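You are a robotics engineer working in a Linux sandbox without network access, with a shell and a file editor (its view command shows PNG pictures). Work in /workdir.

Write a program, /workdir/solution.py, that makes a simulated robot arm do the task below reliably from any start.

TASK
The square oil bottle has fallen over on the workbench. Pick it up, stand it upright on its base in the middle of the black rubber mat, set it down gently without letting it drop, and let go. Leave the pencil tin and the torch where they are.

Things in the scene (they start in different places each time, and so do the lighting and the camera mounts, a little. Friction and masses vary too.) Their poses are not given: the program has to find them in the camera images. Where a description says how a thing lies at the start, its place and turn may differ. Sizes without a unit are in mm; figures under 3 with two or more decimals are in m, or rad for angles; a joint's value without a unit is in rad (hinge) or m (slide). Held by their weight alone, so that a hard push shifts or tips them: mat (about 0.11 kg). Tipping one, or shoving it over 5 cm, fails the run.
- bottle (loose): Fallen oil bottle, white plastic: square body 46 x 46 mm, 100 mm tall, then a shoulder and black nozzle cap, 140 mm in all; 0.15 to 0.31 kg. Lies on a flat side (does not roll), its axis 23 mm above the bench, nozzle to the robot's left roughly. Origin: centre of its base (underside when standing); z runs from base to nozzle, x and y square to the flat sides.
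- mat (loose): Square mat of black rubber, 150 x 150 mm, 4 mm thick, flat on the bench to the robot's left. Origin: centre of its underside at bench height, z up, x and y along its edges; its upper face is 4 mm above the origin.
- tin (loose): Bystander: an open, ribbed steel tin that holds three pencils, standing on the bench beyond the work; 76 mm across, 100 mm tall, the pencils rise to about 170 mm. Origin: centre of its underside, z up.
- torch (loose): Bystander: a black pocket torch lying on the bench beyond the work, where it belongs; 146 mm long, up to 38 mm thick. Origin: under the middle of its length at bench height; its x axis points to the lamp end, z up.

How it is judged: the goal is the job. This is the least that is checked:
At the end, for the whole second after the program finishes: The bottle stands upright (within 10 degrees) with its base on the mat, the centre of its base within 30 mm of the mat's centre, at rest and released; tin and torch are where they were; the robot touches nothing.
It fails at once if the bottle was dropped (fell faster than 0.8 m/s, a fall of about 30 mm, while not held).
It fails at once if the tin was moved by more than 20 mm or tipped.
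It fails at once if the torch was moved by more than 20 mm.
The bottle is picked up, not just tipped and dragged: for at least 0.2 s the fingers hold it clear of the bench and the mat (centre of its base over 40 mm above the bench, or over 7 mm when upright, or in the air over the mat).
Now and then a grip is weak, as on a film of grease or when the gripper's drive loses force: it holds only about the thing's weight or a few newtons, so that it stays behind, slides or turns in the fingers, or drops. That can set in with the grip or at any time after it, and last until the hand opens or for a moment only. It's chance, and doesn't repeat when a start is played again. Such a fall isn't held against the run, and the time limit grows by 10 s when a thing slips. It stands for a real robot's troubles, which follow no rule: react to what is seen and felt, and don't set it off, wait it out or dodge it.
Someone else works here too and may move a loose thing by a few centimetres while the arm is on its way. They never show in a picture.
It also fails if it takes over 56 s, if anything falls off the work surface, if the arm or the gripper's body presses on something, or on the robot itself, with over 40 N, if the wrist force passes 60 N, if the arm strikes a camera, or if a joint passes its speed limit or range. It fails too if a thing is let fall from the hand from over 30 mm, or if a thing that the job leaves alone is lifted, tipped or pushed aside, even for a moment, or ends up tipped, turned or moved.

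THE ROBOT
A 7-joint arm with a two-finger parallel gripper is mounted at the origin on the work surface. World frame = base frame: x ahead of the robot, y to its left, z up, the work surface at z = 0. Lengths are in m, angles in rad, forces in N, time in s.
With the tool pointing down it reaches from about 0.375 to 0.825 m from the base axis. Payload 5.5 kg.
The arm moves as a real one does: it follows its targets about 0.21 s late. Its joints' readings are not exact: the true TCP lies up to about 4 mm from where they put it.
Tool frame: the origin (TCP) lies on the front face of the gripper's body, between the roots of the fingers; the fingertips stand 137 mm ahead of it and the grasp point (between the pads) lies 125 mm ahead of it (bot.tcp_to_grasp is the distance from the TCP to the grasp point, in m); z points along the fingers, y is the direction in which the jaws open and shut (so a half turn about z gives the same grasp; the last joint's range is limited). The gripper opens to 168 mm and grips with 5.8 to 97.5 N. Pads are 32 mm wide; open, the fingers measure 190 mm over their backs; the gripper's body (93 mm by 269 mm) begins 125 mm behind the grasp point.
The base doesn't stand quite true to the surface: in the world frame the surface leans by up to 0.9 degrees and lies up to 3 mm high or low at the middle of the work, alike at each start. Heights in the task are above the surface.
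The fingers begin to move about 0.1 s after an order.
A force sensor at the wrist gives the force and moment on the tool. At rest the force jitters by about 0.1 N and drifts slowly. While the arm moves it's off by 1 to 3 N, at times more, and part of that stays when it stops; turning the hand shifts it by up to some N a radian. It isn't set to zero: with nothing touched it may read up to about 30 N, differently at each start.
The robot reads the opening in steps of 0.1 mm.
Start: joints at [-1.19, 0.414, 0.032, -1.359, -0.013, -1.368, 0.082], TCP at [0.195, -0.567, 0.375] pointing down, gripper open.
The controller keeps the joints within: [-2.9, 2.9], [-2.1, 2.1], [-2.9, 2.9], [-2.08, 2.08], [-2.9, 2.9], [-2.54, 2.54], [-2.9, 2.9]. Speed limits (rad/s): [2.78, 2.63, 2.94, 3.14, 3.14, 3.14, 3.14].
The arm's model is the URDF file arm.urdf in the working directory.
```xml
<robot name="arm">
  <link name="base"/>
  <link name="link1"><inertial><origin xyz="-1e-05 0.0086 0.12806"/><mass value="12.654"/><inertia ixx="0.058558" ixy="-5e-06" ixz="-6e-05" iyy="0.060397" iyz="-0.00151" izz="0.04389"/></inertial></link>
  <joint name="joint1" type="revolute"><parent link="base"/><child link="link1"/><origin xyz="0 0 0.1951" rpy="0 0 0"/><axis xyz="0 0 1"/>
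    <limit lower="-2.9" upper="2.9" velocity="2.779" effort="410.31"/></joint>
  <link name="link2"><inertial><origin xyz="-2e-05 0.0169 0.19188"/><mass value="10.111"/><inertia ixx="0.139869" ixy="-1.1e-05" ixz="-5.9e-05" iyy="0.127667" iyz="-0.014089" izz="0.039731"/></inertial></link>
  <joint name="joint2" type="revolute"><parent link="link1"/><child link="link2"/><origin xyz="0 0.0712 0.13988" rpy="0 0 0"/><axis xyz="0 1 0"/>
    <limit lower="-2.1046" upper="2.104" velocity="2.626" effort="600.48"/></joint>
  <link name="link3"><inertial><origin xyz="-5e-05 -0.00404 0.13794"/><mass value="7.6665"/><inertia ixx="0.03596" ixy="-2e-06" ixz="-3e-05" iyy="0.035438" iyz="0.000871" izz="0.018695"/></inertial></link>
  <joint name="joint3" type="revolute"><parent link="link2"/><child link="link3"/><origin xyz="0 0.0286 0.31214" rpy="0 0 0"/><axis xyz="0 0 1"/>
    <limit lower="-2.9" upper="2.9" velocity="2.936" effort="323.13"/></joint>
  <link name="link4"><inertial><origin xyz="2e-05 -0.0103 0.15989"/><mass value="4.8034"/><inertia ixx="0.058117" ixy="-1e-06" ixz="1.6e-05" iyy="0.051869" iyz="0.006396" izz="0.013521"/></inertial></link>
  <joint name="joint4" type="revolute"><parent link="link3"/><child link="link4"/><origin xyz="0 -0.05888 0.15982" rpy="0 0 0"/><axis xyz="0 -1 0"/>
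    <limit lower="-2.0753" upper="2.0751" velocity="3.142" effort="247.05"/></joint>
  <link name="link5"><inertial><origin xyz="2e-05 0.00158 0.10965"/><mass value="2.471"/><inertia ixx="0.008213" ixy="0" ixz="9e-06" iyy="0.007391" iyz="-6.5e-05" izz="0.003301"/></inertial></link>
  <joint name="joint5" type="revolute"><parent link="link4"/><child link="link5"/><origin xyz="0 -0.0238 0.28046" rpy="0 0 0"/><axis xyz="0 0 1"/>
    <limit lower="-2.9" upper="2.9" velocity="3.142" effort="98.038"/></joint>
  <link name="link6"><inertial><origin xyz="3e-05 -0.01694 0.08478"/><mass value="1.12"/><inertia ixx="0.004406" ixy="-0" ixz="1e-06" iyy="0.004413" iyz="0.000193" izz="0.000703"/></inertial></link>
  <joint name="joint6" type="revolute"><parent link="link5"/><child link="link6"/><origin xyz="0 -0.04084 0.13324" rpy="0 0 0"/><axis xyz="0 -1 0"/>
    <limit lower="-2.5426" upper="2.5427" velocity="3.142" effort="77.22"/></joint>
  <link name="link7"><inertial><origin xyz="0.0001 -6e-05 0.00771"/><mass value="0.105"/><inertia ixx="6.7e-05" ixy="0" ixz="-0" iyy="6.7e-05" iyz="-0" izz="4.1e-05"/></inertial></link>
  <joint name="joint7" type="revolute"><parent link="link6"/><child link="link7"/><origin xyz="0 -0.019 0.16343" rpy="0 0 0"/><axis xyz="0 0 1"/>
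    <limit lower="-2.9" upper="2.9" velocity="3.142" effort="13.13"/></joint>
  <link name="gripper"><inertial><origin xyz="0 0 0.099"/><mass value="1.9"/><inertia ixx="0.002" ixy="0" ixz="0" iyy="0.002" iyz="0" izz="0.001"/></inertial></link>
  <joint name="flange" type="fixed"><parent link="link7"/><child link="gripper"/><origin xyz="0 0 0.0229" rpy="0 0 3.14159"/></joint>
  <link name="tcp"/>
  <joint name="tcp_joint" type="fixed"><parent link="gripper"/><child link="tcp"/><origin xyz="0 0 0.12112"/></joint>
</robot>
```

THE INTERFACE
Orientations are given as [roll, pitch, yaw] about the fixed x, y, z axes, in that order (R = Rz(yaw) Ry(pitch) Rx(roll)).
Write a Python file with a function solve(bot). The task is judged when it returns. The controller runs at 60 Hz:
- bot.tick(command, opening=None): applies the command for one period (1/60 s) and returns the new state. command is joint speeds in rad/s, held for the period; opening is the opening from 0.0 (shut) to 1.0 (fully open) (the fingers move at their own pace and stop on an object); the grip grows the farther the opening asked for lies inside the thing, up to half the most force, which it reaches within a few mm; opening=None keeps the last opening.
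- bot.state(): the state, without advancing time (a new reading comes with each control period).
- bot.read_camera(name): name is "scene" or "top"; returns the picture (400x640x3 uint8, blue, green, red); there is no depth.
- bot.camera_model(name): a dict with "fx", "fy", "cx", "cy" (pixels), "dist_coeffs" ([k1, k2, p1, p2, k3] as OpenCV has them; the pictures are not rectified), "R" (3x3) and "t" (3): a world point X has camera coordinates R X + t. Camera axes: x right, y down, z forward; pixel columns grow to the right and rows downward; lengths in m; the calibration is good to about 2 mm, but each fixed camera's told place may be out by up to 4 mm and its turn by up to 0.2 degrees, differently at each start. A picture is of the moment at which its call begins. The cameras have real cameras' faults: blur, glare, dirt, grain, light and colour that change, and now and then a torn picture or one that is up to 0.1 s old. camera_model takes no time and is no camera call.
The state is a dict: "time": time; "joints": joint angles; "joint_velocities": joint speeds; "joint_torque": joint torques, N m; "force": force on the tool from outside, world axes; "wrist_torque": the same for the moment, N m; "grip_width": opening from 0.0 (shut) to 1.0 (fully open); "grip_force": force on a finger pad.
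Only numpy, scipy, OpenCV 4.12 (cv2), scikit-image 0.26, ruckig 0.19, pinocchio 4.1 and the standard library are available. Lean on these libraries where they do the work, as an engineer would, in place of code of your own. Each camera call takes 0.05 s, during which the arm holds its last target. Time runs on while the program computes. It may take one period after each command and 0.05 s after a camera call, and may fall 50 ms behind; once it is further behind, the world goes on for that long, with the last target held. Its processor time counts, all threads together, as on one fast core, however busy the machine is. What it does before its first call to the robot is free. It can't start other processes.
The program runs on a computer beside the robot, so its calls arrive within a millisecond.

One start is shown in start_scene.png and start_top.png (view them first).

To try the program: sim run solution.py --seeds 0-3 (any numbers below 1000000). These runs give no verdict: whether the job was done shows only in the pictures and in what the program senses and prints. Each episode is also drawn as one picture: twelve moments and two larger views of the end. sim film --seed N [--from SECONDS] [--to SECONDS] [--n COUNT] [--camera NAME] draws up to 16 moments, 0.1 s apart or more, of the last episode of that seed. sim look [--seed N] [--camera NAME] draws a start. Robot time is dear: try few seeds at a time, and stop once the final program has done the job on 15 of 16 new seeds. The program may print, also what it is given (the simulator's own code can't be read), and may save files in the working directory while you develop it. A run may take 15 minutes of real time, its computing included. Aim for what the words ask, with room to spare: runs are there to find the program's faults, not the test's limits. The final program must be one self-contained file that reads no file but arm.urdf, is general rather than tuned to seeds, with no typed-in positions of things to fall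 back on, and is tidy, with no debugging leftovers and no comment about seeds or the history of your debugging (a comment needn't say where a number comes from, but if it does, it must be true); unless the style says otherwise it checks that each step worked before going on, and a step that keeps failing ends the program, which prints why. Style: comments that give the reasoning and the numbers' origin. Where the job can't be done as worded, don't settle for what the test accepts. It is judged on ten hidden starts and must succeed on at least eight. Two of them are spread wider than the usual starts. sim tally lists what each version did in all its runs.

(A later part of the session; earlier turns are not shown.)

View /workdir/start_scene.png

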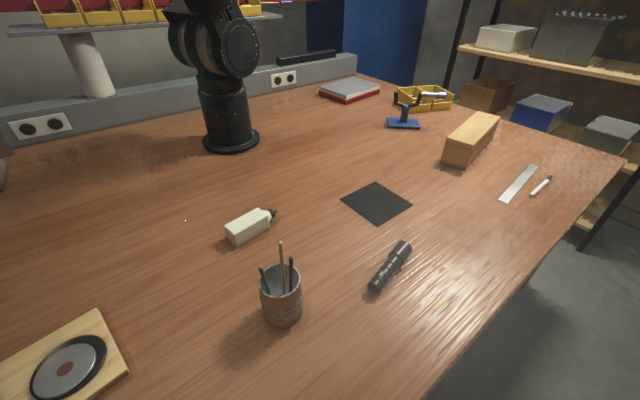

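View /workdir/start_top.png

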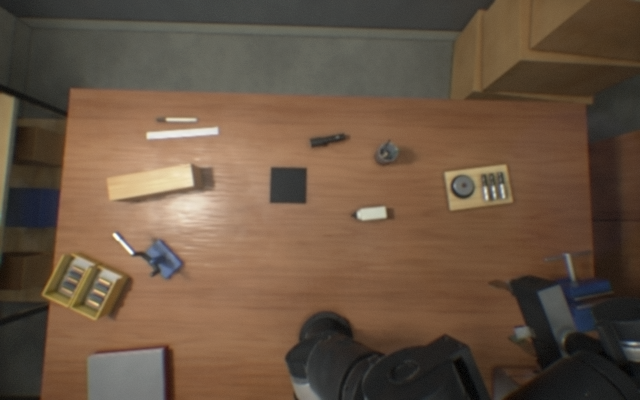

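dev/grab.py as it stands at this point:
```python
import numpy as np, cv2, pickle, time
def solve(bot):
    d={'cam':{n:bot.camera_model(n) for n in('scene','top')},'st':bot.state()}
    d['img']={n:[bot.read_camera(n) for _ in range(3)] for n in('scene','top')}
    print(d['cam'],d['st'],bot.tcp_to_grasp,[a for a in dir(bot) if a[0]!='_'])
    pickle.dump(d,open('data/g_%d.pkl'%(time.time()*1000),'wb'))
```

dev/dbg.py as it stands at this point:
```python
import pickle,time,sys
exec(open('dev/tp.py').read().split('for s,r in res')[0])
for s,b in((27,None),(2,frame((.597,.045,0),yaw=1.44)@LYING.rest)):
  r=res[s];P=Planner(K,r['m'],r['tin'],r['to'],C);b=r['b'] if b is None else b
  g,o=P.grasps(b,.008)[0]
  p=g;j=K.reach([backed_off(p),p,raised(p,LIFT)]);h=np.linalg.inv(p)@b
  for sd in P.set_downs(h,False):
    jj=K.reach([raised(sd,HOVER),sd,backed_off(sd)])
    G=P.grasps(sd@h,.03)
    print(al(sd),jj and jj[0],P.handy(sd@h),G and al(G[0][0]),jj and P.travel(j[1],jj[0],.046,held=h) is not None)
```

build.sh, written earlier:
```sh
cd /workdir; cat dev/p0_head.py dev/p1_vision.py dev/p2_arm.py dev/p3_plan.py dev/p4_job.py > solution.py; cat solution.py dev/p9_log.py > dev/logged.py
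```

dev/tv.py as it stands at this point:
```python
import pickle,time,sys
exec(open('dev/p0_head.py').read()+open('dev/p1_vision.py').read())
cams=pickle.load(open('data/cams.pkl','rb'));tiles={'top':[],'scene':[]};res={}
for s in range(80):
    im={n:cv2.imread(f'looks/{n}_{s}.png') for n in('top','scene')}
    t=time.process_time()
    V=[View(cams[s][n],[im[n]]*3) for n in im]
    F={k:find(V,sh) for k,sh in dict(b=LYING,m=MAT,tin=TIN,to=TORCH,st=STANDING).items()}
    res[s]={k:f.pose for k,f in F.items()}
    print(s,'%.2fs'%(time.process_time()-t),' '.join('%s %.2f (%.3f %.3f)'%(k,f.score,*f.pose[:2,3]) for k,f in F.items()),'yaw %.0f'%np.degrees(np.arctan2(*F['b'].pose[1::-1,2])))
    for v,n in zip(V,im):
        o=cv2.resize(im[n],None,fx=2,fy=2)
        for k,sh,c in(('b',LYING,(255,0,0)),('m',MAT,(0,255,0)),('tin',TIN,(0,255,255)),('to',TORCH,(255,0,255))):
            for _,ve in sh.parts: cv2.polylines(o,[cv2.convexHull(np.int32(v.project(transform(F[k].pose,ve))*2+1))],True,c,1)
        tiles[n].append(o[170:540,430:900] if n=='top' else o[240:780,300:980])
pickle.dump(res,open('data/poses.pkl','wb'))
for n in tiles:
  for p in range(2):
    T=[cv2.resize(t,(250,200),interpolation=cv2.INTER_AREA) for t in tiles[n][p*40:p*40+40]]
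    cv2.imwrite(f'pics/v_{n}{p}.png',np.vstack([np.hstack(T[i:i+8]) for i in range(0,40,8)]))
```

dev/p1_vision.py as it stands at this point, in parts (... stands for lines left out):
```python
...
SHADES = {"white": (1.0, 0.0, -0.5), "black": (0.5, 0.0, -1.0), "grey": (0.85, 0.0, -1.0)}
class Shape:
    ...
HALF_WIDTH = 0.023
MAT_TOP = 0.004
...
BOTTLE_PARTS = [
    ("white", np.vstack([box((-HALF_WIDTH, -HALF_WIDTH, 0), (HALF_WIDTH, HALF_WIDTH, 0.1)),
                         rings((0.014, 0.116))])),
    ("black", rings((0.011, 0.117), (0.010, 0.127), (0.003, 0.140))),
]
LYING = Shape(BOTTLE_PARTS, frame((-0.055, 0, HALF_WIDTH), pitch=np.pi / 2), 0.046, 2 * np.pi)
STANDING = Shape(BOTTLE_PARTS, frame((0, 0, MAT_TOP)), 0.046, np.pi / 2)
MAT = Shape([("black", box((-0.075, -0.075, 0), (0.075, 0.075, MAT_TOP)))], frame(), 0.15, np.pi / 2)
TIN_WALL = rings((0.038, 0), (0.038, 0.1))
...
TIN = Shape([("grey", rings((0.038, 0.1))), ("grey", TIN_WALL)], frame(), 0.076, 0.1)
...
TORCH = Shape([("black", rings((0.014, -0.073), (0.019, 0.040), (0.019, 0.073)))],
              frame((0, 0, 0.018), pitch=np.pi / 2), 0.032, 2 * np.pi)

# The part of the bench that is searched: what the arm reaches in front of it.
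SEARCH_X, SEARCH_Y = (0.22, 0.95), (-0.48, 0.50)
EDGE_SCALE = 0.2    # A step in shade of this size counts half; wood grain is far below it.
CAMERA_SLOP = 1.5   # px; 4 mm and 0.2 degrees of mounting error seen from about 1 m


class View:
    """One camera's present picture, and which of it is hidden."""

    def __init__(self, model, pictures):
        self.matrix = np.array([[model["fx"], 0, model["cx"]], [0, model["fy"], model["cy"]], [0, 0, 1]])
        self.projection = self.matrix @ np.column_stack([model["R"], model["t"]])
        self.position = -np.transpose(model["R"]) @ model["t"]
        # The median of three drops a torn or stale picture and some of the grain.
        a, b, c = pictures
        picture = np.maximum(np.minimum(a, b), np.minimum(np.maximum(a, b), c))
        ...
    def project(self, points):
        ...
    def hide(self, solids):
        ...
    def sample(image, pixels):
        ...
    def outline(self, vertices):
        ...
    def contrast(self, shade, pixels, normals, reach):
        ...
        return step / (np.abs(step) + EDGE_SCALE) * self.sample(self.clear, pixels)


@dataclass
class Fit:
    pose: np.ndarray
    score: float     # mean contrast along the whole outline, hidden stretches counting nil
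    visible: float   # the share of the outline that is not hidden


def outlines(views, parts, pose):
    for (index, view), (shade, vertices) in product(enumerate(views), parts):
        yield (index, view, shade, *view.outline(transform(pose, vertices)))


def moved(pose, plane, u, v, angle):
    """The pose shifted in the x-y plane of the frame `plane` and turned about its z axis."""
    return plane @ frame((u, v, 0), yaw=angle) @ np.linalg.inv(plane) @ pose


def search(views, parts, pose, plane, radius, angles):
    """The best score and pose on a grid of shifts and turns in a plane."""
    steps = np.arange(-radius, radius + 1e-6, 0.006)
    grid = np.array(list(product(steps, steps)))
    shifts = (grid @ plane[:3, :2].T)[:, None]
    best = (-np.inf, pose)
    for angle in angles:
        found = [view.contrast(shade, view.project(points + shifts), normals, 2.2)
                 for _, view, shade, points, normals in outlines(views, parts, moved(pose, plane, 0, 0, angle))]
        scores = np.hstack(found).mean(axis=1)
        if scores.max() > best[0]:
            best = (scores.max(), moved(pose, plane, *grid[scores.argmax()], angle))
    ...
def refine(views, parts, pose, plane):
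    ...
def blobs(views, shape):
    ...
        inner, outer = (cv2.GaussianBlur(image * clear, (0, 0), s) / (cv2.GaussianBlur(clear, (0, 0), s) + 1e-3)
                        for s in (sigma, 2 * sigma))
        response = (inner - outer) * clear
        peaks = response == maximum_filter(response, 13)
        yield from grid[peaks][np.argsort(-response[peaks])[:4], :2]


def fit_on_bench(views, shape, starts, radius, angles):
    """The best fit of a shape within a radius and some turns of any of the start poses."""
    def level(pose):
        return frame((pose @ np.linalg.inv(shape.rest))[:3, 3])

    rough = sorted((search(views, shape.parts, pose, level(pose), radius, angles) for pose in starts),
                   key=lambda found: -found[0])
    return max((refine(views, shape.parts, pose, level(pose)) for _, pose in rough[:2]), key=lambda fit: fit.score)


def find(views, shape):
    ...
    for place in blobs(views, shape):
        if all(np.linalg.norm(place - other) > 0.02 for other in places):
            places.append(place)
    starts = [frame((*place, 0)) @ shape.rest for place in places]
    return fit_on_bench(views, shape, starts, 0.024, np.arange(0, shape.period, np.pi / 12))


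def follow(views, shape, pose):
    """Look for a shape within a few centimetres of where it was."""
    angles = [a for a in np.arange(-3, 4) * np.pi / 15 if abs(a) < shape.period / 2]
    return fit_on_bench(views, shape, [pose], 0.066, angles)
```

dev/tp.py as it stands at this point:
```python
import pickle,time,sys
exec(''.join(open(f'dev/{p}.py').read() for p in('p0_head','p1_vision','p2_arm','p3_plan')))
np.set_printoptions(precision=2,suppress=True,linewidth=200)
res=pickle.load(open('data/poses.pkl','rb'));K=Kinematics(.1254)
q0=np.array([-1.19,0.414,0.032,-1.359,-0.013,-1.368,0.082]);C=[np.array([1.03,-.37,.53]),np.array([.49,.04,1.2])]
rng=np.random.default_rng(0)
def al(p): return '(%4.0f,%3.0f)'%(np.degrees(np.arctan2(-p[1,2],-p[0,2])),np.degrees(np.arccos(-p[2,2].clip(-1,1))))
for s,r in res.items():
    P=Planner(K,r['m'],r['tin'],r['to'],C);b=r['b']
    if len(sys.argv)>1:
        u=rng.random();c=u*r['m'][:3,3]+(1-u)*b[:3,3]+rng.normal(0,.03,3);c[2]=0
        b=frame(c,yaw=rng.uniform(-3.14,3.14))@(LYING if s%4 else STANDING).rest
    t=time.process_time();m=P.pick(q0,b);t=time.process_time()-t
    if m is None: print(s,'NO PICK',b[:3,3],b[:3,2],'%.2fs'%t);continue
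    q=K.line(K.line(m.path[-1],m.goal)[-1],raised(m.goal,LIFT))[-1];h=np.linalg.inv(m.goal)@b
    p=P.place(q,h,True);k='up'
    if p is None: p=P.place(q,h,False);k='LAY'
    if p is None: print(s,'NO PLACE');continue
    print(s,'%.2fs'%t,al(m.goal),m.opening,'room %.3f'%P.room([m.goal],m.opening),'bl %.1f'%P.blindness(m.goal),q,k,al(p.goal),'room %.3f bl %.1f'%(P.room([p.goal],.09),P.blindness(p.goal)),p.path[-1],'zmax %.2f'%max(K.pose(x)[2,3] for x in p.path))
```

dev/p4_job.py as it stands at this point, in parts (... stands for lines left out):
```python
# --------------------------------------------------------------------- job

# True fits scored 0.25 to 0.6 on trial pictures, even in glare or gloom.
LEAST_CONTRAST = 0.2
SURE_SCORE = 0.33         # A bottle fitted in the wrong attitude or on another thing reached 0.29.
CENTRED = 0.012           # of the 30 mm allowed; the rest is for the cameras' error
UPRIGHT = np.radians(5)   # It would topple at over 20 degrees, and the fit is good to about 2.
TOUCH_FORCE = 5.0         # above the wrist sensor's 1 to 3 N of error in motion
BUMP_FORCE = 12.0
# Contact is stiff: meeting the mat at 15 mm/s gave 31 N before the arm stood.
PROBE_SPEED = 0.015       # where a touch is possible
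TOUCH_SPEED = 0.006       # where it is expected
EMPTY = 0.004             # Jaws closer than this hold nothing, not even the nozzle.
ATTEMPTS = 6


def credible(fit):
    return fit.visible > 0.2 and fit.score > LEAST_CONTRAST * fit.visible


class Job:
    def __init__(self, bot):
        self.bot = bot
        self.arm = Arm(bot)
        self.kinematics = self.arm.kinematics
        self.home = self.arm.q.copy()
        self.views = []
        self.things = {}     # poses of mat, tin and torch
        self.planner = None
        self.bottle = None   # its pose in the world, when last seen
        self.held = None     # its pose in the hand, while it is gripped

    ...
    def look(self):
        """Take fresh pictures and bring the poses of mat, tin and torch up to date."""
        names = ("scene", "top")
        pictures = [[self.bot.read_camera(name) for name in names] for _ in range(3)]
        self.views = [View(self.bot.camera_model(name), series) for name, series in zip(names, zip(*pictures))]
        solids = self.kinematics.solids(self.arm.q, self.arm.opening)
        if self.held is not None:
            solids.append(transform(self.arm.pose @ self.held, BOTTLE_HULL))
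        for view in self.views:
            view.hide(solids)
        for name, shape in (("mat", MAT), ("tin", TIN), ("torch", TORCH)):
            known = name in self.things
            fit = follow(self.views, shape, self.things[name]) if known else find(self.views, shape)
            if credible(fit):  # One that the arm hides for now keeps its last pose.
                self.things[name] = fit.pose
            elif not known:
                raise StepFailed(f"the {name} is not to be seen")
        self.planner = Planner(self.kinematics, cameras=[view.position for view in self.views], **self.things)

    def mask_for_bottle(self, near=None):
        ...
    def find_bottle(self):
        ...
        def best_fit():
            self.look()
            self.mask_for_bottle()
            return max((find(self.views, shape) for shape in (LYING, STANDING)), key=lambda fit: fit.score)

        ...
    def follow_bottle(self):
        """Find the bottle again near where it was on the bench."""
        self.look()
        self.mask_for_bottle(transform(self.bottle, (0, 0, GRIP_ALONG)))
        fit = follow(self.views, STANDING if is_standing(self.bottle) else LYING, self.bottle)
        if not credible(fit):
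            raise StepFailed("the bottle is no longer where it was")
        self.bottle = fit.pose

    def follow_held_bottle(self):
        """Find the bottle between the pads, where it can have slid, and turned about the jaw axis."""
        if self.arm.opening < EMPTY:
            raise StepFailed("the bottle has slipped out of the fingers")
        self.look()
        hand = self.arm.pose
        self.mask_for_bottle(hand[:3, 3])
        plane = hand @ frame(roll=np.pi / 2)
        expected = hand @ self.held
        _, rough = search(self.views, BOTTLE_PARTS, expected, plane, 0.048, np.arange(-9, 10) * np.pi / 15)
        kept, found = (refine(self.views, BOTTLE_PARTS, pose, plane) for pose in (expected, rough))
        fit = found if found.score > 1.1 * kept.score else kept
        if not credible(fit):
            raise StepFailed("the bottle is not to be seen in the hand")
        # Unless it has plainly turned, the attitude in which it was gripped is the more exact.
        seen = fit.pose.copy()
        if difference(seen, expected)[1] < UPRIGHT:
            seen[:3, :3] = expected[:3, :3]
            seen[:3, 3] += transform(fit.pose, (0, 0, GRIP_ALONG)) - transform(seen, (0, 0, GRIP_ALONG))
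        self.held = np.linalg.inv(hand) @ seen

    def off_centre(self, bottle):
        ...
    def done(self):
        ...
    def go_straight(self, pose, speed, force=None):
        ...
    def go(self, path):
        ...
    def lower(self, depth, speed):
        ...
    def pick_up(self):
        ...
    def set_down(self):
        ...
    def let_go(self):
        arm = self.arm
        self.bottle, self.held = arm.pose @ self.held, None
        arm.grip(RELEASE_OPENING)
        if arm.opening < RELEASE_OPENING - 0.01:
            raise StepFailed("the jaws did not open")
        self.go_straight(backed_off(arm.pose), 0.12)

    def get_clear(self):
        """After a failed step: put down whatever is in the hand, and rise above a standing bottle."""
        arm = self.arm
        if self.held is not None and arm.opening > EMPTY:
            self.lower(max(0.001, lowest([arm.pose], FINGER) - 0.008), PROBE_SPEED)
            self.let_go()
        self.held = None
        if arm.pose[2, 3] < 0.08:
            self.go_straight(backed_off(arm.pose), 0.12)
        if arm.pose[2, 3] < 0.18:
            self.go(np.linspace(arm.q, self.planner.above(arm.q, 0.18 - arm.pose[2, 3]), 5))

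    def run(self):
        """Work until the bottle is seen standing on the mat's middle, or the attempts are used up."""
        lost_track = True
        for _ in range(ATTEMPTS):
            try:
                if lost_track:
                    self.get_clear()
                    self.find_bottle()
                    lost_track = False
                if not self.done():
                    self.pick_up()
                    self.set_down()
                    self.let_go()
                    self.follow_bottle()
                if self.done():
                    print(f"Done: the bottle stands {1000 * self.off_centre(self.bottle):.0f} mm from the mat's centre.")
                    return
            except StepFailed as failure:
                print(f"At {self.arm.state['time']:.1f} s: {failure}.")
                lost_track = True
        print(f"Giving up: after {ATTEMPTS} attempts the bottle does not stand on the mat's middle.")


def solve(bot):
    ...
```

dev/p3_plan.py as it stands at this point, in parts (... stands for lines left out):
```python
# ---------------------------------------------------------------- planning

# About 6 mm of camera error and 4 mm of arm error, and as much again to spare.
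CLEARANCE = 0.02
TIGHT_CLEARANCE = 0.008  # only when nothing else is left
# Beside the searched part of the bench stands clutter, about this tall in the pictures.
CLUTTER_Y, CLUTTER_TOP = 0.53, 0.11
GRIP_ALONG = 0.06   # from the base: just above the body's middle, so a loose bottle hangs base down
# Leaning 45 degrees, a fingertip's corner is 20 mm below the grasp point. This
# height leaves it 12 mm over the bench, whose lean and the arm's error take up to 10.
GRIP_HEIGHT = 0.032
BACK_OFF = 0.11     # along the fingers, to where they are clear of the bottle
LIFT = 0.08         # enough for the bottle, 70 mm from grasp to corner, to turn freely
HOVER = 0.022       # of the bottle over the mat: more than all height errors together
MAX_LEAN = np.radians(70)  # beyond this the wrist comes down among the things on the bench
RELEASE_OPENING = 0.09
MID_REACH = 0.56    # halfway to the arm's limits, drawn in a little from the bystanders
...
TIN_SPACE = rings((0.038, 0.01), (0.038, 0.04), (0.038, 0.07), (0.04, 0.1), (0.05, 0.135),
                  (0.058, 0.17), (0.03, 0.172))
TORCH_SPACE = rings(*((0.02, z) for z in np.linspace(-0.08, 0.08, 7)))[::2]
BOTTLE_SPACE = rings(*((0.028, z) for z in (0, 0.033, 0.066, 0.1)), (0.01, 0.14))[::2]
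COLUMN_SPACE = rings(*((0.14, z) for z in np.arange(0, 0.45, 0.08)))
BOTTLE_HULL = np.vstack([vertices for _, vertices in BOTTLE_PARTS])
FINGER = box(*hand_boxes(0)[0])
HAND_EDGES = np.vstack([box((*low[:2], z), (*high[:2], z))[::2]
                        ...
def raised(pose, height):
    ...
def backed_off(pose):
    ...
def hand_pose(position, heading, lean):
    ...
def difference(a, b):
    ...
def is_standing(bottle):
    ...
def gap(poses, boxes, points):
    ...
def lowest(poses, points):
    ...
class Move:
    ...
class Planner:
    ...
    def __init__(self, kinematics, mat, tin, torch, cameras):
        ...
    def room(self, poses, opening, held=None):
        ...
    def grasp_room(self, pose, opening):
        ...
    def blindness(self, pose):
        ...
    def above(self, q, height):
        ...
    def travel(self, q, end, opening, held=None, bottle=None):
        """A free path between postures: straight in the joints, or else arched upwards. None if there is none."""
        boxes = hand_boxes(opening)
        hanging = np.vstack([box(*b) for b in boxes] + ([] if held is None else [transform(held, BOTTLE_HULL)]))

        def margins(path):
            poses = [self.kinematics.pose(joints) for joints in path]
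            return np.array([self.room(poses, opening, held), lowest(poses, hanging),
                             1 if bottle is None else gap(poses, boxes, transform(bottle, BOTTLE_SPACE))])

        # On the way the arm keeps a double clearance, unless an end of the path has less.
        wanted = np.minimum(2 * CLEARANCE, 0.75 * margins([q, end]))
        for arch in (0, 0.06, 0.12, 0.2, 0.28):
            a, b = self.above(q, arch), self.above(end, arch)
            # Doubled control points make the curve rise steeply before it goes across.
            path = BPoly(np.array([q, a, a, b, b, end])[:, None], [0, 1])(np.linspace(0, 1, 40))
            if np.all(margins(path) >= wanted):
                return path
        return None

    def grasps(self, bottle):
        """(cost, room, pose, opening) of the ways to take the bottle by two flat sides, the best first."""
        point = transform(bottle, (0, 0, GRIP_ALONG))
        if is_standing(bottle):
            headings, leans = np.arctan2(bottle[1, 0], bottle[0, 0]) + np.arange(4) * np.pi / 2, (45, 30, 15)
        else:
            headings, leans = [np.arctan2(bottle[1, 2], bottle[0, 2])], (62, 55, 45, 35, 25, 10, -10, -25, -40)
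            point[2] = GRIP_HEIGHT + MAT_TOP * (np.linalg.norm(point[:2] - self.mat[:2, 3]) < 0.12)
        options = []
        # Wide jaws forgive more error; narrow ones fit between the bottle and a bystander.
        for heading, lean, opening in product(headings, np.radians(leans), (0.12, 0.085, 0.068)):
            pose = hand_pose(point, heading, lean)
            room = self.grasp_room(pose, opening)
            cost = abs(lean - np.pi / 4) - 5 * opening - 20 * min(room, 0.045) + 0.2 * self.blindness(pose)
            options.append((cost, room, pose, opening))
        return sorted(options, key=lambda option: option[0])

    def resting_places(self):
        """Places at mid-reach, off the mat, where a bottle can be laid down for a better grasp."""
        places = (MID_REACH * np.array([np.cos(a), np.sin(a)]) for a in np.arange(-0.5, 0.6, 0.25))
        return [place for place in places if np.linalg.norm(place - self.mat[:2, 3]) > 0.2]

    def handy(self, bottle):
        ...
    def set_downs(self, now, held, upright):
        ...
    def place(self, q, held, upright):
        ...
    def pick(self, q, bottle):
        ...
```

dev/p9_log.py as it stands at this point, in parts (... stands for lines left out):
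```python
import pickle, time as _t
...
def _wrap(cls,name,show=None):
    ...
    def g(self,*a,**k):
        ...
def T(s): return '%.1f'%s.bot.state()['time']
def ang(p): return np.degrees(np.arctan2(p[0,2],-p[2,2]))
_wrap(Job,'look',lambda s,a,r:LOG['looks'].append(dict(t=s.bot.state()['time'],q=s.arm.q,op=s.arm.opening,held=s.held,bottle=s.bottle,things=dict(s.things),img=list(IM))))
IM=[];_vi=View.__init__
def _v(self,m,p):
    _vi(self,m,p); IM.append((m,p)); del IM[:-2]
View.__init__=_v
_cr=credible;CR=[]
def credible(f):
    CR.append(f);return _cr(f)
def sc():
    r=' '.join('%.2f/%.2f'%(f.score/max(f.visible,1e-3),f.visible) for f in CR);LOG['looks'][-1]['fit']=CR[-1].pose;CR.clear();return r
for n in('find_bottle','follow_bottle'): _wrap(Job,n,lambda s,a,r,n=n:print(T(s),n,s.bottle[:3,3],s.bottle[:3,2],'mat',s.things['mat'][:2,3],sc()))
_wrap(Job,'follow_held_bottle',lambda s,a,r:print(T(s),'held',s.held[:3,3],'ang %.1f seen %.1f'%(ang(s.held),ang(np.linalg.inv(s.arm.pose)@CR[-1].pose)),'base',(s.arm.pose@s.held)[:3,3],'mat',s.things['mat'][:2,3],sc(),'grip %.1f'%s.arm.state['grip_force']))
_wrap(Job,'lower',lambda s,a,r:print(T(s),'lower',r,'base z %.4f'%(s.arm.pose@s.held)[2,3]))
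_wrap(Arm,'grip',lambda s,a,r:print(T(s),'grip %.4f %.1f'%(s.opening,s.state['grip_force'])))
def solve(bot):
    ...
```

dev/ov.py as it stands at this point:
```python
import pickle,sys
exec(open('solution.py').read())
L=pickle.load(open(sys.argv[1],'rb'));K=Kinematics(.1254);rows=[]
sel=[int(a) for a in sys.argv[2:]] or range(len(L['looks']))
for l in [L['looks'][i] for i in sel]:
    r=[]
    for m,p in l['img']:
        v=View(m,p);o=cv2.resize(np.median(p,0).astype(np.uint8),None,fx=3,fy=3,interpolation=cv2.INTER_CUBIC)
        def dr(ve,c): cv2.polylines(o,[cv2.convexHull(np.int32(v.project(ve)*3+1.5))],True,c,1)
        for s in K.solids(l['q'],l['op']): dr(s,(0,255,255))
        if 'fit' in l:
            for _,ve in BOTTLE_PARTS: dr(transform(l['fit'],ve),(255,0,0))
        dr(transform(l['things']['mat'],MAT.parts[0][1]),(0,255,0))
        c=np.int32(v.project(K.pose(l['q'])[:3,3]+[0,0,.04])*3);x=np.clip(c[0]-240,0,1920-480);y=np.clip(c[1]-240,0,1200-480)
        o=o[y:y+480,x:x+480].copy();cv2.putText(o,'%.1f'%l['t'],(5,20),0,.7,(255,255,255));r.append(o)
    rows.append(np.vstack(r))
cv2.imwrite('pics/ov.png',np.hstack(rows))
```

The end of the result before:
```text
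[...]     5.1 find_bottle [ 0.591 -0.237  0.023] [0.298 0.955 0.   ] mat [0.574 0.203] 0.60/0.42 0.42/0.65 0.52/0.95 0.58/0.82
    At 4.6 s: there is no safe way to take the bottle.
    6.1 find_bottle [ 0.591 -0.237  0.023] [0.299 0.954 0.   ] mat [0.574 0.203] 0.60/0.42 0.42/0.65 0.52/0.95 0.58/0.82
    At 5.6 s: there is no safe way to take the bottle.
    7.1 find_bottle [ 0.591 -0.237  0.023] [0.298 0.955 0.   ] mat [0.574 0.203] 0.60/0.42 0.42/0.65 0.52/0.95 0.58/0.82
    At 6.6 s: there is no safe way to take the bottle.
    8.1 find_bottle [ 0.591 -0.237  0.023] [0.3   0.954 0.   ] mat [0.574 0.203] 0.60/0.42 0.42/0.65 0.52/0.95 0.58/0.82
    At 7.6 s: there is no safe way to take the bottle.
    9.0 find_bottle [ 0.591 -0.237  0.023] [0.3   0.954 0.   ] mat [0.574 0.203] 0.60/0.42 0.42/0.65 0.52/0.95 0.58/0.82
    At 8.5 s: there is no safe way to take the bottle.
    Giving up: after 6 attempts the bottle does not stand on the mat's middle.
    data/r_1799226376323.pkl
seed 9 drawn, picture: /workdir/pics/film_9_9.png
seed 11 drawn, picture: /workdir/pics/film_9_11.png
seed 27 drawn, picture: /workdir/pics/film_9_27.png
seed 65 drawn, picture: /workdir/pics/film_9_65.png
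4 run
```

```bash
cd /workdir; rm data/r_1799226424885.pkl; sim run dev/grab.py --seeds 9 | head -1; f=$(ls -t data/g_* | head -1); mv $f data/s9.pkl; cat > dev/dbg.py <<'E'
import pickle
exec(open('solution.py').read())
d=pickle.load(open('data/s9.pkl','rb'))
V=[View(d['cam'][n],d['img'][n]) for n in('scene','top')]
f=find(V,LYING);c=transform(f.pose,(0,0,.05));print(f.score,f.pose[:3,2:])
T=[]
for yaw in(-38,142):
    p=frame((c[0],c[1],0),yaw=np.radians(yaw))@LYING.rest
    g=fit_on_bench(V,LYING,[p],.024,[-.1,0,.1]);print(yaw,g.score,g.pose[:3,3])
    for v,n in zip(V,('scene','top')):
        print(n,[refine([v],[pt],g.pose,frame(c)).score for pt in BOTTLE_PARTS])
        o=cv2.resize(np.median(d['img'][n],0).astype(np.uint8),None,fx=6,fy=6,interpolation=cv2.INTER_CUBIC)
        for _,ve in BOTTLE_PARTS: cv2.polylines(o,[cv2.convexHull(np.int32(v.project(transform(g.pose,ve))*6+3))],True,(255,0,0),1)
        x,y=np.int32(v.project(c)*6);T.append(o[y-200:y+200,x-200:x+200])
cv2.imwrite('pics/z.png',np.hstack(T))
E
python dev/dbg.py; python dev/ov.py data/r_1799226376323.pkl 0 1
```

View /workdir/pics/z.png

View /workdir/pics/film_9_65.png

```text
seed 9: ran (1.6 s)
0.3995648 [[ 7.91528098e-01  5.46628997e-01]
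 [-6.11132776e-01 -4.47738388e-03]
 [ 2.22044605e-16  2.30000000e-02]]
-38 0.39848557 [ 0.54674885 -0.00437414  0.023     ]
scene [np.float32(0.38094687), np.float32(0.21435593)]
top [np.float32(0.5780488), np.float32(0.17439176)]
142 0.4141028 [ 0.63213197 -0.07039076  0.023     ]
scene [np.float32(0.40179655), np.float32(0.16912314)]
top [np.float32(0.6060713), np.float32(0.3831115)]
```

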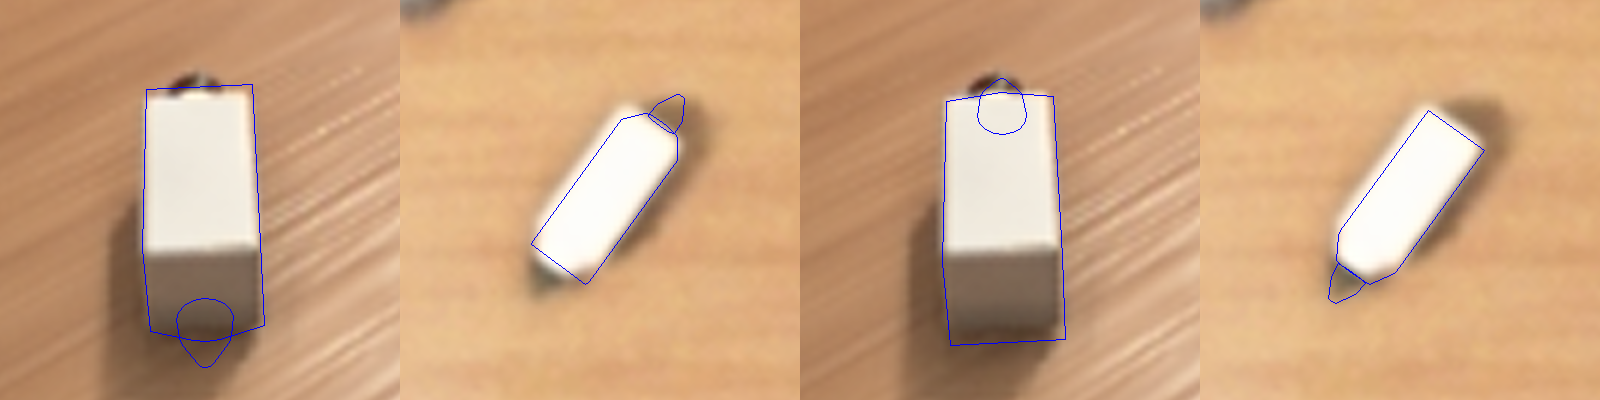

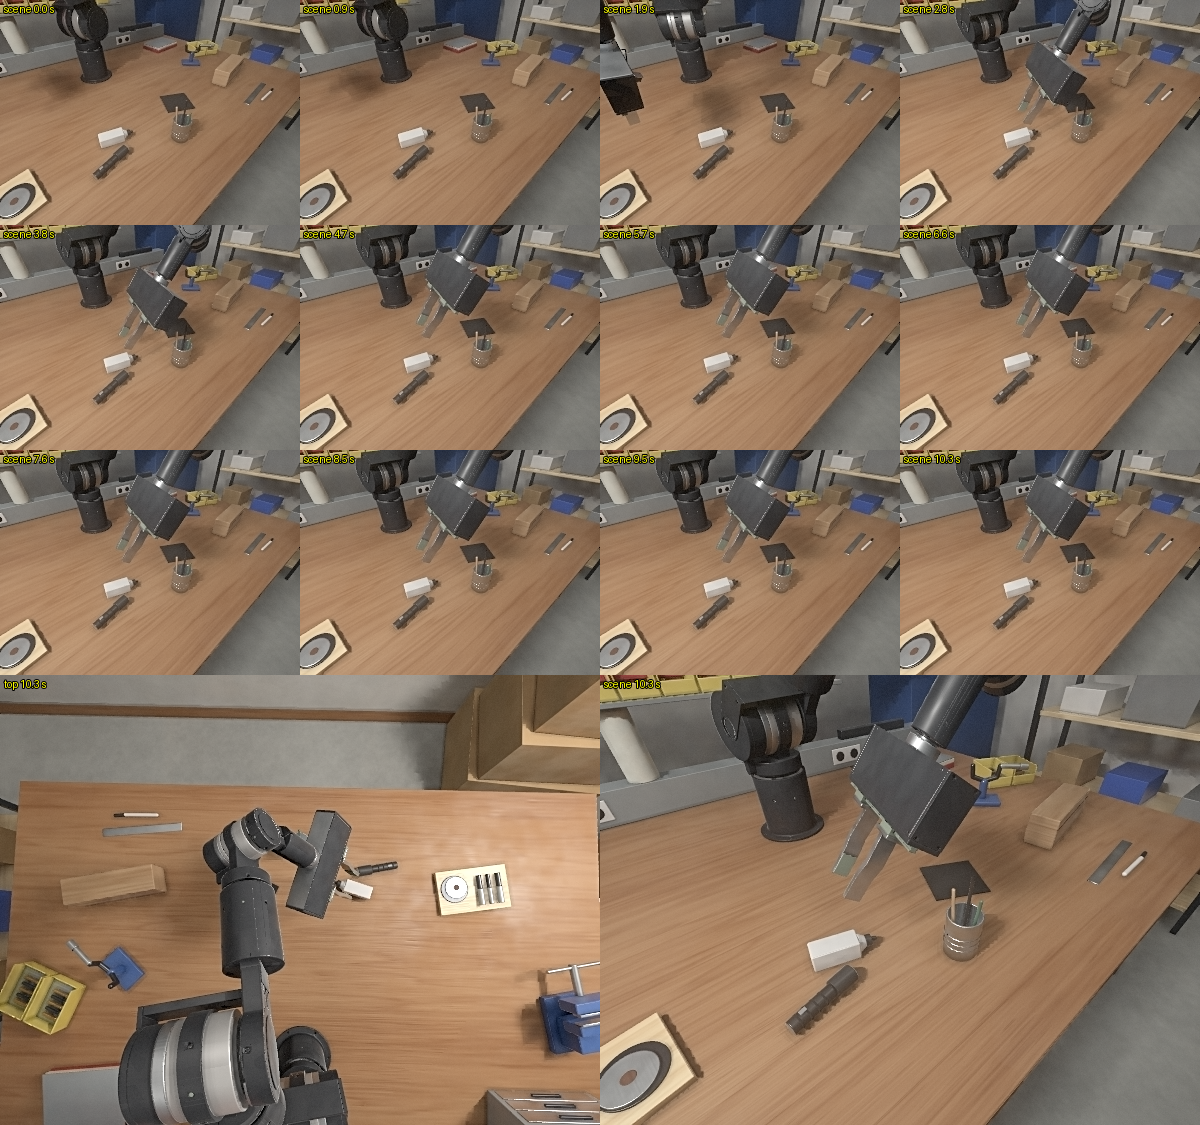

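```bash
cd /workdir; python - <<'E'
s=open('dev/p1_vision.py').read()
a=s.index("def outlines(");b=s.index("def moved(")
s=s[:a]+'''def outlines(views, parts, pose):
    """(camera number, view, shade, points, normals) for each part, less what the main part covers."""
    for index, view in enumerate(views):
        main = None
        for shade, vertices in parts:
            points, normals = view.outline(transform(pose, vertices))
            depth = np.linalg.norm(points.mean(axis=0) - view.position)
            if main is None:
                main = (depth, view.project(points), normals)
            elif depth > main[0]:
                seen = np.sum((view.project(points)[:, None] - main[1]) * main[2], axis=2).max(axis=1) > 0.5
                points, normals = points[seen], normals[seen]
            if len(points):
                yield index, view, shade, points, normals


'''+s[b:]
a=s.index("def fit_on_bench(");b=s.index("def find(")
s=s[:a]+'''def middle(shape, pose):
    """A level frame on the bench under the shape's middle."""
    return frame((pose @ np.linalg.inv(shape.rest))[:3, 3])


def fit_on_bench(views, shape, starts, radius, angles):
    """The best fit of a shape within a radius and some turns of any of the start poses."""
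    rough = sorted((search(views, shape.parts, pose, middle(shape, pose), radius, angles) for pose in starts),
                   key=lambda found: -found[0])
    fits = (refine(views, shape.parts, pose, middle(shape, pose)) for _, pose in rough[:2])
    return max(fits, key=lambda fit: fit.score)


def turned_round(views, shape, pose):
    """The fit of the same outline with its ends swapped."""
    return fit_on_bench(views, shape, [moved(pose, middle(shape, pose), 0, 0, np.pi)], 0.018, [0.0])


'''+s[b:]
open('dev/p1_vision.py','w').write(s)
E
cat > dev/flip.py <<'E'
import pickle,sys
exec(open('dev/p0_head.py').read()+open('dev/p1_vision.py').read())
cams=pickle.load(open('data/cams.pkl','rb'));res=pickle.load(open('data/poses.pkl','rb'))
d=pickle.load(open('data/s9.pkl','rb'));cams[9]=d['cam']
VV=[[View(cams[s][n],[cv2.imread(f'looks/{n}_{s}.png')]*3) for n in('top','scene')] for s in range(80)]
for sh in('black','grey'):
    BOTTLE_PARTS[1]=(sh,BOTTLE_PARTS[1][1]);M=[]
    for s,V in enumerate(VV):
        a=fit_on_bench(V,LYING,[res[s]['b']],.012,[0]);b=turned_round(V,LYING,a.pose);M.append((a.score-b.score,s,a.score))
    M.sort();print(sh,np.round(M[:8],3).tolist(),np.median([m[0] for m in M]),min(m[2] for m in M))
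E
python dev/flip.py
```

```text
black [[0.035, 51.0, 0.446], [0.046, 43.0, 0.346], [0.049, 9.0, 0.458], [0.055, 76.0, 0.534], [0.067, 13.0, 0.551], [0.068, 55.0, 0.454], [0.068, 75.0, 0.381], [0.073, 6.0, 0.395]] 0.11395314 0.3458569
grey [[0.009, 51.0, 0.42], [0.037, 6.0, 0.359], [0.039, 55.0, 0.425], [0.039, 43.0, 0.327], [0.052, 28.0, 0.574], [0.064, 61.0, 0.513], [0.066, 76.0, 0.539], [0.068, 9.0, 0.456]] 0.10171595 0.32743716
```

```bash
cd /workdir; python - <<'E'
s=open('dev/p1_vision.py').read()
a=s.index("def follow(")
s=s[:a]+'''def likelier(kept, found):
    """A thing is taken to have moved only on plain evidence, not on a scrap of outline."""
    return found if found.score > max(kept.score + 0.04, 0.12) else kept


def follow(views, shape, pose):
    """Look for a shape within a few centimetres of where it was."""
    angles = [a for a in np.arange(-3, 4) * np.pi / 15 if abs(a) < shape.period / 2]
    return likelier(refine(views, shape.parts, pose, middle(shape, pose)),
                    fit_on_bench(views, shape, [pose], 0.066, angles))


'''
s=s.replace('''    visible: float   # the share of the outline that is not hidden
''','''    visible: float   # the share of the outline that is not hidden

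    @property
    def hidden(self):
        return self.visible < 0.3

    @property
    def credible(self):
        return not self.hidden and self.score > LEAST_CONTRAST * self.visible
''')
s=s.replace("\n\n\nclass View","\nLEAST_CONTRAST = 0.2  # True fits scored 0.24 to 0.65 on trial pictures, even in glare or gloom.\n\n\nclass View")
open('dev/p1_vision.py','w').write(s)

s=open('dev/p4_job.py').read()
s=s.replace('''# True fits scored 0.25 to 0.6 on trial pictures, even in glare or gloom.
LEAST_CONTRAST = 0.2
''','').replace('''def credible(fit):
    return fit.visible > 0.2 and fit.score > LEAST_CONTRAST * fit.visible


''','').replace("credible(fit)","fit.credible")
s=s.replace('''            return max((find(self.views, shape) for shape in (LYING, STANDING)), key=lambda fit: fit.score)
''','''            lying = find(self.views, LYING)
            # A shadow at the base can pass for the cap. At first sight the sheet's
            # "nozzle to the left" settles a close call; a clear one is won by about 0.1.
            lean_left = 0.03 if self.bottle is None else 0.0
            return max((lying, turned_round(self.views, LYING, lying.pose), find(self.views, STANDING)),
                       key=lambda fit: fit.score + lean_left * fit.pose[1, 2])
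''')
s=s.replace('''        """Find the bottle again near where it was on the bench."""''','''        """Find the bottle again near where it was on the bench, unless the arm hides it."""''')
s=s.replace('''        if not fit.credible:
            raise StepFailed("the bottle is no longer where it was")
        self.bottle = fit.pose
''','''        if fit.credible:
            self.bottle = fit.pose
        elif not fit.hidden:
            raise StepFailed("the bottle is no longer where it was")
''')
s=s.replace('''        kept, found = (refine(self.views, BOTTLE_PARTS, pose, plane) for pose in (expected, rough))
        fit = found if found.score > 1.1 * kept.score else kept
''','''        fit = likelier(*(refine(self.views, BOTTLE_PARTS, pose, plane) for pose in (expected, rough)))
        if fit.hidden:
            return
''')
s=s.replace('''                    self.let_go()
                    self.follow_bottle()
''','''                    self.let_go()
                    self.find_bottle()
''')
s=s.replace("self.bottle, self.held = arm.pose @ self.held, None","self.held = None")
open('dev/p4_job.py','w').write(s)

s=open('dev/p3_plan.py').read()
s=s.replace("TIGHT_CLEARANCE = 0.008","TIGHT_CLEARANCE = 0.005")
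s=s.replace('''        wanted = np.minimum(2 * CLEARANCE, 0.75 * margins([q, end]))''','''        ends = margins([q, end])
        wanted = np.minimum(2 * CLEARANCE, ends - 0.25 * np.abs(ends) - 0.001)''')
a=s.index("        point = transform(bottle, (0, 0, GRIP_ALONG))\n        if is_standing");b=s.index("    def resting_places")
s=s[:a]+'''        if is_standing(bottle):
            headings, leans = np.arctan2(bottle[1, 0], bottle[0, 0]) + np.arange(4) * np.pi / 2, (45, 30, 15)
        else:
            headings, leans = [np.arctan2(bottle[1, 2], bottle[0, 2])], (62, 55, 45, 35, 25, 10, -10, -25, -40)
        options = []
        for along, heading, lean in product((GRIP_ALONG, 0.078, 0.035), headings, np.radians(leans)):
            point = transform(bottle, (0, 0, along))
            if not is_standing(bottle):
                point[2] = GRIP_HEIGHT + MAT_TOP * (np.linalg.norm(point[:2] - self.mat[:2, 3]) < 0.12)
            pose = hand_pose(point, heading, lean)
            cost = abs(lean - np.pi / 4) + 20 * abs(along - GRIP_ALONG) + 0.2 * self.blindness(pose)
            # Wide jaws forgive more error; narrow ones fit between the bottle and a bystander.
            widths = [(opening, self.grasp_room(pose, opening)) for opening in (0.12, 0.085, 0.068)]
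            opening, room = max(widths, key=lambda width: width[0] + 4 * min(width[1], 0.03))
            options.append((cost - 5 * opening - 20 * min(room, 0.045), room, pose, opening))
        return sorted(options, key=lambda option: option[0])

'''+s[b:]
open('dev/p3_plan.py','w').write(s)

s=open('dev/p9_log.py').read()
s=s.replace("IM.append((m,p))","IM.append((m,cv2.imencode('.jpg',p[1],[1,97])[1]))")
s=s.replace('''_cr=credible;CR=[]
def credible(f):
    CR.append(f);return _cr(f)''','''CR=[];_cr=Fit.credible.fget
Fit.credible=property(lambda f:(CR.append(f),_cr(f))[1])''')
open('dev/p9_log.py','w').write(s)
s=open('dev/ov.py').read()
s=s.replace("v=View(m,p)","p=[cv2.imdecode(p,1)]*3;v=View(m,p)")
open('dev/ov.py','w').write(s)
E
sh dev/build.sh; export OMP_NUM_THREADS=1; python dev/tp.py | grep -E "NO|LAY"; python dev/tp.py r >/tmp/b;  grep NO /tmp/b; awk '{print $2}' /tmp/b | sort | tail -3; sim run dev/logged.py --seeds 9,65,100,101
```

```text
27 0.10s (-114, 25) 0.12 room 0.069 bl 0.7 [-0.62  0.73  0.   -1.23  0.44 -1.3   1.22] LAY (-105, 25) room 0.099 bl 0.7 [-0.73  0.69  0.   -1.48  0.42 -1.21  0.91] zmax 0.11
41 0.14s ( 126, 10) 0.12 room 0.137 bl 1.0 [ 0.51  0.36 -0.5  -1.95  0.03 -0.78  0.97] LAY (  90, 10) room 0.120 bl 1.0 [ 0.21  0.54  0.   -1.74 -0.22 -0.91  1.92] zmax 0.11
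50 0.15s ( 124, 10) 0.12 room 0.137 bl 1.0 [ 0.41  0.39 -0.5  -1.91  0.06 -0.78  0.88] LAY (-135, 10) room 0.084 bl 0.9 [-0.56  0.5   0.   -1.74  0.22 -0.87 -1.48] zmax 0.11
51 0.11s (-131, 40) 0.12 room 0.031 bl 0.0 [-0.78  0.59  0.   -1.63  0.79 -1.12  1.08] LAY (  90, 40) room 0.026 bl 0.7 [ 0.45  0.77 -0.5  -1.96 -0.64 -0.63 -0.96] zmax 0.17
0.12s
0.13s
0.14s
seed 9: stopped at 56.00 s: out of time (56.0 s, 3.45 s of it while the program computed)
  peaks (forces smoothed over 0.04 s; joint_speed as a share of its limit): {'wrist_N': 19.85, 'joint_speed': 0.47}; upsets: ['bottle was moved 22 mm at 2.6 s']
  printed:
    0.7 find_bottle [ 0.632 -0.07   0.023] [-0.791  0.612  0.   ] mat [0.581 0.355] 0.53/1.00 0.23/1.00 0.44/1.00 0.45/1.00
    4.1 follow_bottle [ 0.612 -0.08   0.023] [-0.795  0.607  0.   ] mat [0.58  0.355] 0.52/1.00 0.23/1.00 0.45/1.00 0.49/0.82
    5.5 follow_bottle [ 0.612 -0.08   0.023] [-0.798  0.603  0.   ] mat [0.58  0.355] 0.52/1.00 0.22/1.00 0.45/1.00 0.48/0.84
    7.9 follow_bottle [ 0.612 -0.08   0.023] [-0.797  0.603  0.   ] mat [0.58  0.355] 0.51/1.00 0.22/1.00 0.45/1.00 0.50/0.74
    8.5 grip 0.0459 48.7
    10.2 held [ 0.065  0.    -0.01 ] ang -92.0 seen -92.0 base [ 0.607 -0.076  0.149] mat [0.58  0.355] 0.51/1.00 0.23/1.00 0.44/1.00 0.50/0.41 grip 48.7
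    12.5 held [ 0.065  0.    -0.01 ] ang -92.0 seen -92.0 base [0.585 0.096 0.045] mat [0.576 0.361] 0.57/0.66 0.22/1.00 0.44/1.00 grip 48.8
    14.3 held [ 0.065  0.    -0.01 ] ang -92.0 seen -91.8 base [0.588 0.096 0.043] mat [0.577 0.36 ] 0.57/0.64 0.22/1.00 0.44/1.00 grip 48.7
    15.6 held [ 0.065  0.    -0.01 ] ang -92.0 seen -91.8 base [0.588 0.096 0.065] mat [0.574 0.364] 0.54/0.67 0.21/1.00 0.44/1.00 grip 48.7
    16.9 held [ 0.065  0.    -0.01 ] ang -92.0 seen -92.0 base [0.585 0.096 0.045] mat [0.577 0.36 ] 0.56/0.67 0.22/1.00 0.43/1.00 grip 48.7
    18.4 held [ 0.065  0.    -0.01 ] ang -92.0 seen -92.0 base [0.586 0.096 0.042] mat [0.577 0.359] 0.57/0.65 0.22/1.00 0.44/1.00 grip 48.7
    19.7 held [ 0.065  0.    -0.01 ] ang -92.0 seen -92.0 base [0.586 0.096 0.064] mat [0.575 0.363] 0.54/0.67 0.22/1.00 0.44/1.00 grip 48.7
    20.9 held [ 0.065  0.    -0.01 ] ang -92.0 seen -92.0 base [0.585 0.096 0.045] mat [0.577 0.36 ] 0.56/0.67 0.21/1.00 0.44/1.00 grip 48.7
    22.5 held [ 0.065  0.    -0.01 ] ang -92.0 seen -92.0 base [0.586 0.096 0.041] mat [0.577 0.359] 0.57/0.65 0.22/1.00 0.44/1.00 grip 48.7
    23.0 grip 0.0899 0.0
    28.6 find_bottle [0.584 0.098 0.023] [-0.71   0.704  0.   ] mat [0.581 0.355] 0.54/0.53 0.21/0.92 0.43/1.00 0.53/1.00 0.24/1.00 0.46/1.00 0.43/1.00
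    32.3 follow_bottle [0.585 0.096 0.023] [-0.71   0.704  0.   ] mat [0.579 0.355] 0.55/0.79 0.24/1.00 0.45/1.00 0.45/1.00
    34.7 follow_bottle [0.585 0.096 0.023] [-0.709  0.705  0.   ] mat [0.58  0.354] 0.55/0.74 0.24/1.00 0.46/1.00 0.46/0.91
    35.3 grip 0.0459 48.7
    37.0 held [ 0.06 -0.    0.01] ang -75.9 seen -75.9 base [0.578 0.103 0.147] mat [0.579 0.355] 0.56/0.75 0.23/1.00 0.46/1.00 0.43/0.68 grip 48.7
    38.9 held [ 0.063 -0.    -0.014] ang -90.5 seen -90.5 base [0.571 0.089 0.069] mat [0.578 0.359] 0.56/0.60 0.21/1.00 0.45/1.00 0.50/0.36 grip 48.7
    At 38.5 s: there is no safe way to set the bottle down.
    39.9 lower True base z 0.0718
    40.5 grip 0.0899 0.0
    47.1 find_bottle [0.571 0.092 0.023] [-0.524  0.852  0.   ] mat [0.58  0.355] 0.58/0.49 0.22/1.00 0.43/1.00 0.52/1.00 0.24/1.00 0.46/1.00 0.32/1.00
    50.6 follow_bottle [0.571 0.09  0.023] [-0.526  0.85   0.   ] mat [0.579 0.355] 0.54/0.80 0.23/1.00 0.46/1.00 0.42/1.00
    53.0 follow_bottle [0.571 0.091 0.023] [-0.526  0.851  0.   ] mat [0.579 0.355] 0.55/0.64 0.23/1.00 0.45/1.00 0.44/0.94
    53.6 grip 0.0460 48.4
    55.3 held [ 0.063 -0.     0.01 ] ang -73.6 seen -73.6 base [0.567 0.098 0.149] mat [0.579 0.355] 0.56/0.64 0.23/1.00 0.46/1.00 0.47/0.69 grip 48.4
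    At 54.9 s: there is no safe way to set the bottle down.
    data/r_1799226582829.pkl
seed 65: ran (10.68 s, 1.83 s of it while the program computed)
  peaks (forces smoothed over 0.04 s; joint_speed as a share of its limit): {'wrist_N': 2.02, 'joint_speed': 0.54}; upsets: ['bottle was moved 23 mm at 2.1 s']
  printed:
    0.7 find_bottle [ 0.577 -0.255  0.023] [0.282 0.959 0.   ] mat [0.577 0.201] 0.58/1.00 0.42/1.00 0.39/1.00 0.56/1.00
    3.6 follow_bottle [ 0.591 -0.237  0.023] [0.283 0.959 0.   ] mat [0.576 0.198] 0.59/0.30 0.40/0.68 0.52/0.94 0.60/0.73
    At 3.2 s: there is no safe way to take the bottle.
    5.2 find_bottle [ 0.592 -0.237  0.023] [0.287 0.958 0.   ] mat [0.574 0.203] 0.62/0.42 0.40/0.67 0.52/0.91 0.59/0.76
    At 4.7 s: there is no safe way to take the bottle.
    6.3 find_bottle [ 0.591 -0.237  0.023] [0.287 0.958 0.   ] mat [0.574 0.203] 0.61/0.43 0.40/0.68 0.52/0.91 0.58/0.76
    At 5.7 s: there is no safe way to take the bottle.
    7.3 find_bottle [ 0.592 -0.237  0.023] [0.287 0.958 0.   ] mat [0.574 0.203] 0.61/0.43 0.40/0.67 0.52/0.91 0.59/0.76
    At 6.8 s: there is no safe way to take the bottle.
    8.4 find_bottle [ 0.592 -0.237  0.023] [0.287 0.958 0.   ] mat [0.574 0.203] 0.61/0.43 0.40/0.68 0.52/0.91 0.58/0.76
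    At 7.8 s: there is no safe way to take the bottle.
    9.4 find_bottle [ 0.591 -0.237  0.023] [0.288 0.958 0.   ] mat [0.574 0.203] 0.61/0.43 0.40/0.67 0.52/0.91 0.59/0.76
    At 8.8 s: there is no safe way to take the bottle.
    Giving up: after 6 attempts the bottle does not stand on the mat's middle.
    data/r_1799226541182.pkl
seed 100: ran (58.07 s, 2.78 s of it while the program computed)
  peaks (forces smoothed over 0.04 s; joint_speed as a share of its limit): {'wrist_N': 31.04, 'joint_speed': 0.54}
  printed:
    0.7 find_bottle [ 0.654 -0.056  0.023] [0.308 0.951 0.   ] mat [0.556 0.298] 0.54/1.00 0.32/1.00 0.36/1.00 0.39/1.00
    3.8 follow_bottle [ 0.654 -0.055  0.023] [0.308 0.951 0.   ] mat [0.555 0.3  ] 0.54/1.00 0.32/1.00 0.40/0.69 0.35/0.84
    6.2 follow_bottle [ 0.654 -0.055  0.023] [0.308 0.951 0.   ] mat [0.555 0.3  ] 0.52/1.00 0.33/1.00 0.42/0.69 0.48/0.26
    6.8 grip 0.0459 48.7
    At 8.1 s: the bottle is not to be seen in the hand.
    14.4 lower True base z 0.0262
    15.0 grip 0.0899 0.0
    21.4 find_bottle [ 0.652 -0.056  0.023] [0.308 0.951 0.   ] mat [0.555 0.3  ] 0.55/0.84 0.31/1.00 0.39/0.69 0.19/0.50 0.53/1.00 0.31/1.00 0.43/0.69 0.53/1.00 0.32/1.00 0.45/1.00 0.39/1.00
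    24.5 follow_bottle [ 0.652 -0.056  0.023] [0.311 0.95  0.   ] mat [0.555 0.3  ] 0.54/1.00 0.32/1.00 0.40/0.69 0.34/0.84
    26.9 follow_bottle [ 0.652 -0.056  0.023] [0.311 0.95  0.   ] mat [0.555 0.3  ] 0.53/1.00 0.31/1.00 0.43/0.69 0.46/0.29
    27.5 grip 0.0459 48.7
    29.2 held [ 0.059  0.    -0.017] ang -115.0 seen -114.5 base [ 0.652 -0.056  0.103] mat [0.555 0.298] 0.55/0.86 0.32/1.00 0.40/0.69 0.23/0.52 grip 48.7
    31.6 held [ 0.055 -0.    -0.022] ang -115.0 seen -117.3 base [ 0.462 -0.319  0.051] mat [0.555 0.3  ] 0.54/1.00 0.32/1.00 0.44/1.00 0.38/0.58 grip 48.7
    34.1 held [ 0.056 -0.    -0.022] ang -115.0 seen -117.3 base [ 0.461 -0.321  0.033] mat [0.555 0.3  ] 0.54/1.00 0.33/1.00 0.43/1.00 0.39/0.57 grip 48.8
    34.6 grip 0.0899 0.0
    36.8 find_bottle [ 0.455 -0.318  0.023] [0.505 0.863 0.   ] mat [0.555 0.3  ] 0.54/1.00 0.32/1.00 0.44/1.00 0.49/0.98
    39.2 follow_bottle [ 0.455 -0.317  0.023] [0.503 0.864 0.   ] mat [0.555 0.295] 0.53/0.70 0.27/0.68 0.40/0.88 0.49/0.86
    41.6 follow_bottle [ 0.456 -0.317  0.023] [0.513 0.858 0.   ] mat [0.555 0.299] 0.53/0.97 0.30/0.80 0.43/0.90 0.57/0.45
    42.2 grip 0.0460 48.5
    43.9 held [0.039 0.    0.009] ang -135.2 seen -135.2 base [ 0.468 -0.294  0.134] mat [0.555 0.299] 0.53/0.94 0.29/0.73 0.42/0.76 0.32/0.76 grip 48.5
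    47.2 held [0.032 0.    0.05 ] ang -41.7 seen -41.7 base [0.56  0.026 0.021] mat [0.557 0.3  ] 0.56/0.41 0.28/1.00 0.46/1.00 0.23/0.75 grip 48.5
    49.4 held [0.035 0.    0.05 ] ang -41.7 seen -42.2 base [0.557 0.301 0.024] mat [0.556 0.3  ] 0.52/0.85 0.31/1.00 0.47/1.00 0.29/0.74 grip 48.5
    53.7 lower True base z 0.0000
    54.0 held [0.034 0.    0.05 ] ang -41.7 seen -42.3 base [0.556 0.3   0.001] mat [0.556 0.3  ] 0.51/0.85 0.31/1.00 0.47/1.00 0.31/0.75 grip 48.4
    54.6 grip 0.0899 0.0
    56.7 find_bottle [0.556 0.304 0.004] [0. 0. 1.] mat [0.556 0.299] 0.49/1.00 0.32/1.00 0.43/1.00 0.35/1.00
    Done: the bottle stands 5 mm from the mat's centre.
    data/r_1799226582513.pkl
seed 101: ran (20.88 s, 1.08 s of it while the program computed)
  peaks (forces smoothed over 0.04 s; joint_speed as a share of its limit): {'wrist_N': 12.23, 'joint_speed': 0.54}
  printed:
    0.7 find_bottle [ 0.473 -0.301  0.023] [0.296 0.955 0.   ] mat [0.602 0.329] 0.59/1.00 0.33/1.00 0.48/1.00 0.56/1.00
    3.7 follow_bottle [ 0.473 -0.301  0.023] [0.297 0.955 0.   ] mat [0.601 0.328] 0.61/0.71 0.30/0.91 0.50/0.99 0.54/0.94
    6.1 follow_bottle [ 0.474 -0.301  0.023] [0.305 0.952 0.   ] mat [0.602 0.33 ] 0.59/1.00 0.28/0.97 0.50/1.00 0.56/0.50
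    6.7 grip 0.0459 48.7
    8.4 held [ 0.038 -0.     0.045] ang -45.0 seen -44.6 base [ 0.474 -0.299  0.107] mat [0.602 0.332] 0.58/0.99 0.25/0.87 0.51/0.95 0.35/0.50 grip 48.6
    12.0 held [0.043 0.    0.047] ang -45.0 seen -43.7 base [0.601 0.333 0.021] mat [0.602 0.332] 0.58/0.87 0.33/1.00 0.50/1.00 0.48/0.81 grip 48.6
    16.6 lower True base z -0.0031
    16.9 held [0.044 0.    0.049] ang -45.0 seen -43.0 base [ 0.602  0.332 -0.005] mat [0.602 0.332] 0.60/0.82 0.33/1.00 0.50/1.00 0.47/0.80 grip 48.7
    17.5 grip 0.0899 0.0
    19.6 find_bottle [0.602 0.329 0.004] [0. 0. 1.] mat [0.602 0.331] 0.55/0.98 0.33/1.00 0.50/1.00 0.56/1.00
    Done: the bottle stands 2 mm from the mat's centre.
    data/r_1799226547384.pkl
seed 9 drawn, picture: /workdir/pics/film_14_9.png
seed 65 drawn, picture: /workdir/pics/film_14_65.png
seed 100 drawn, picture: /workdir/pics/film_14_100.png
seed 101 drawn, picture: /workdir/pics/film_14_101.png
4 run
```

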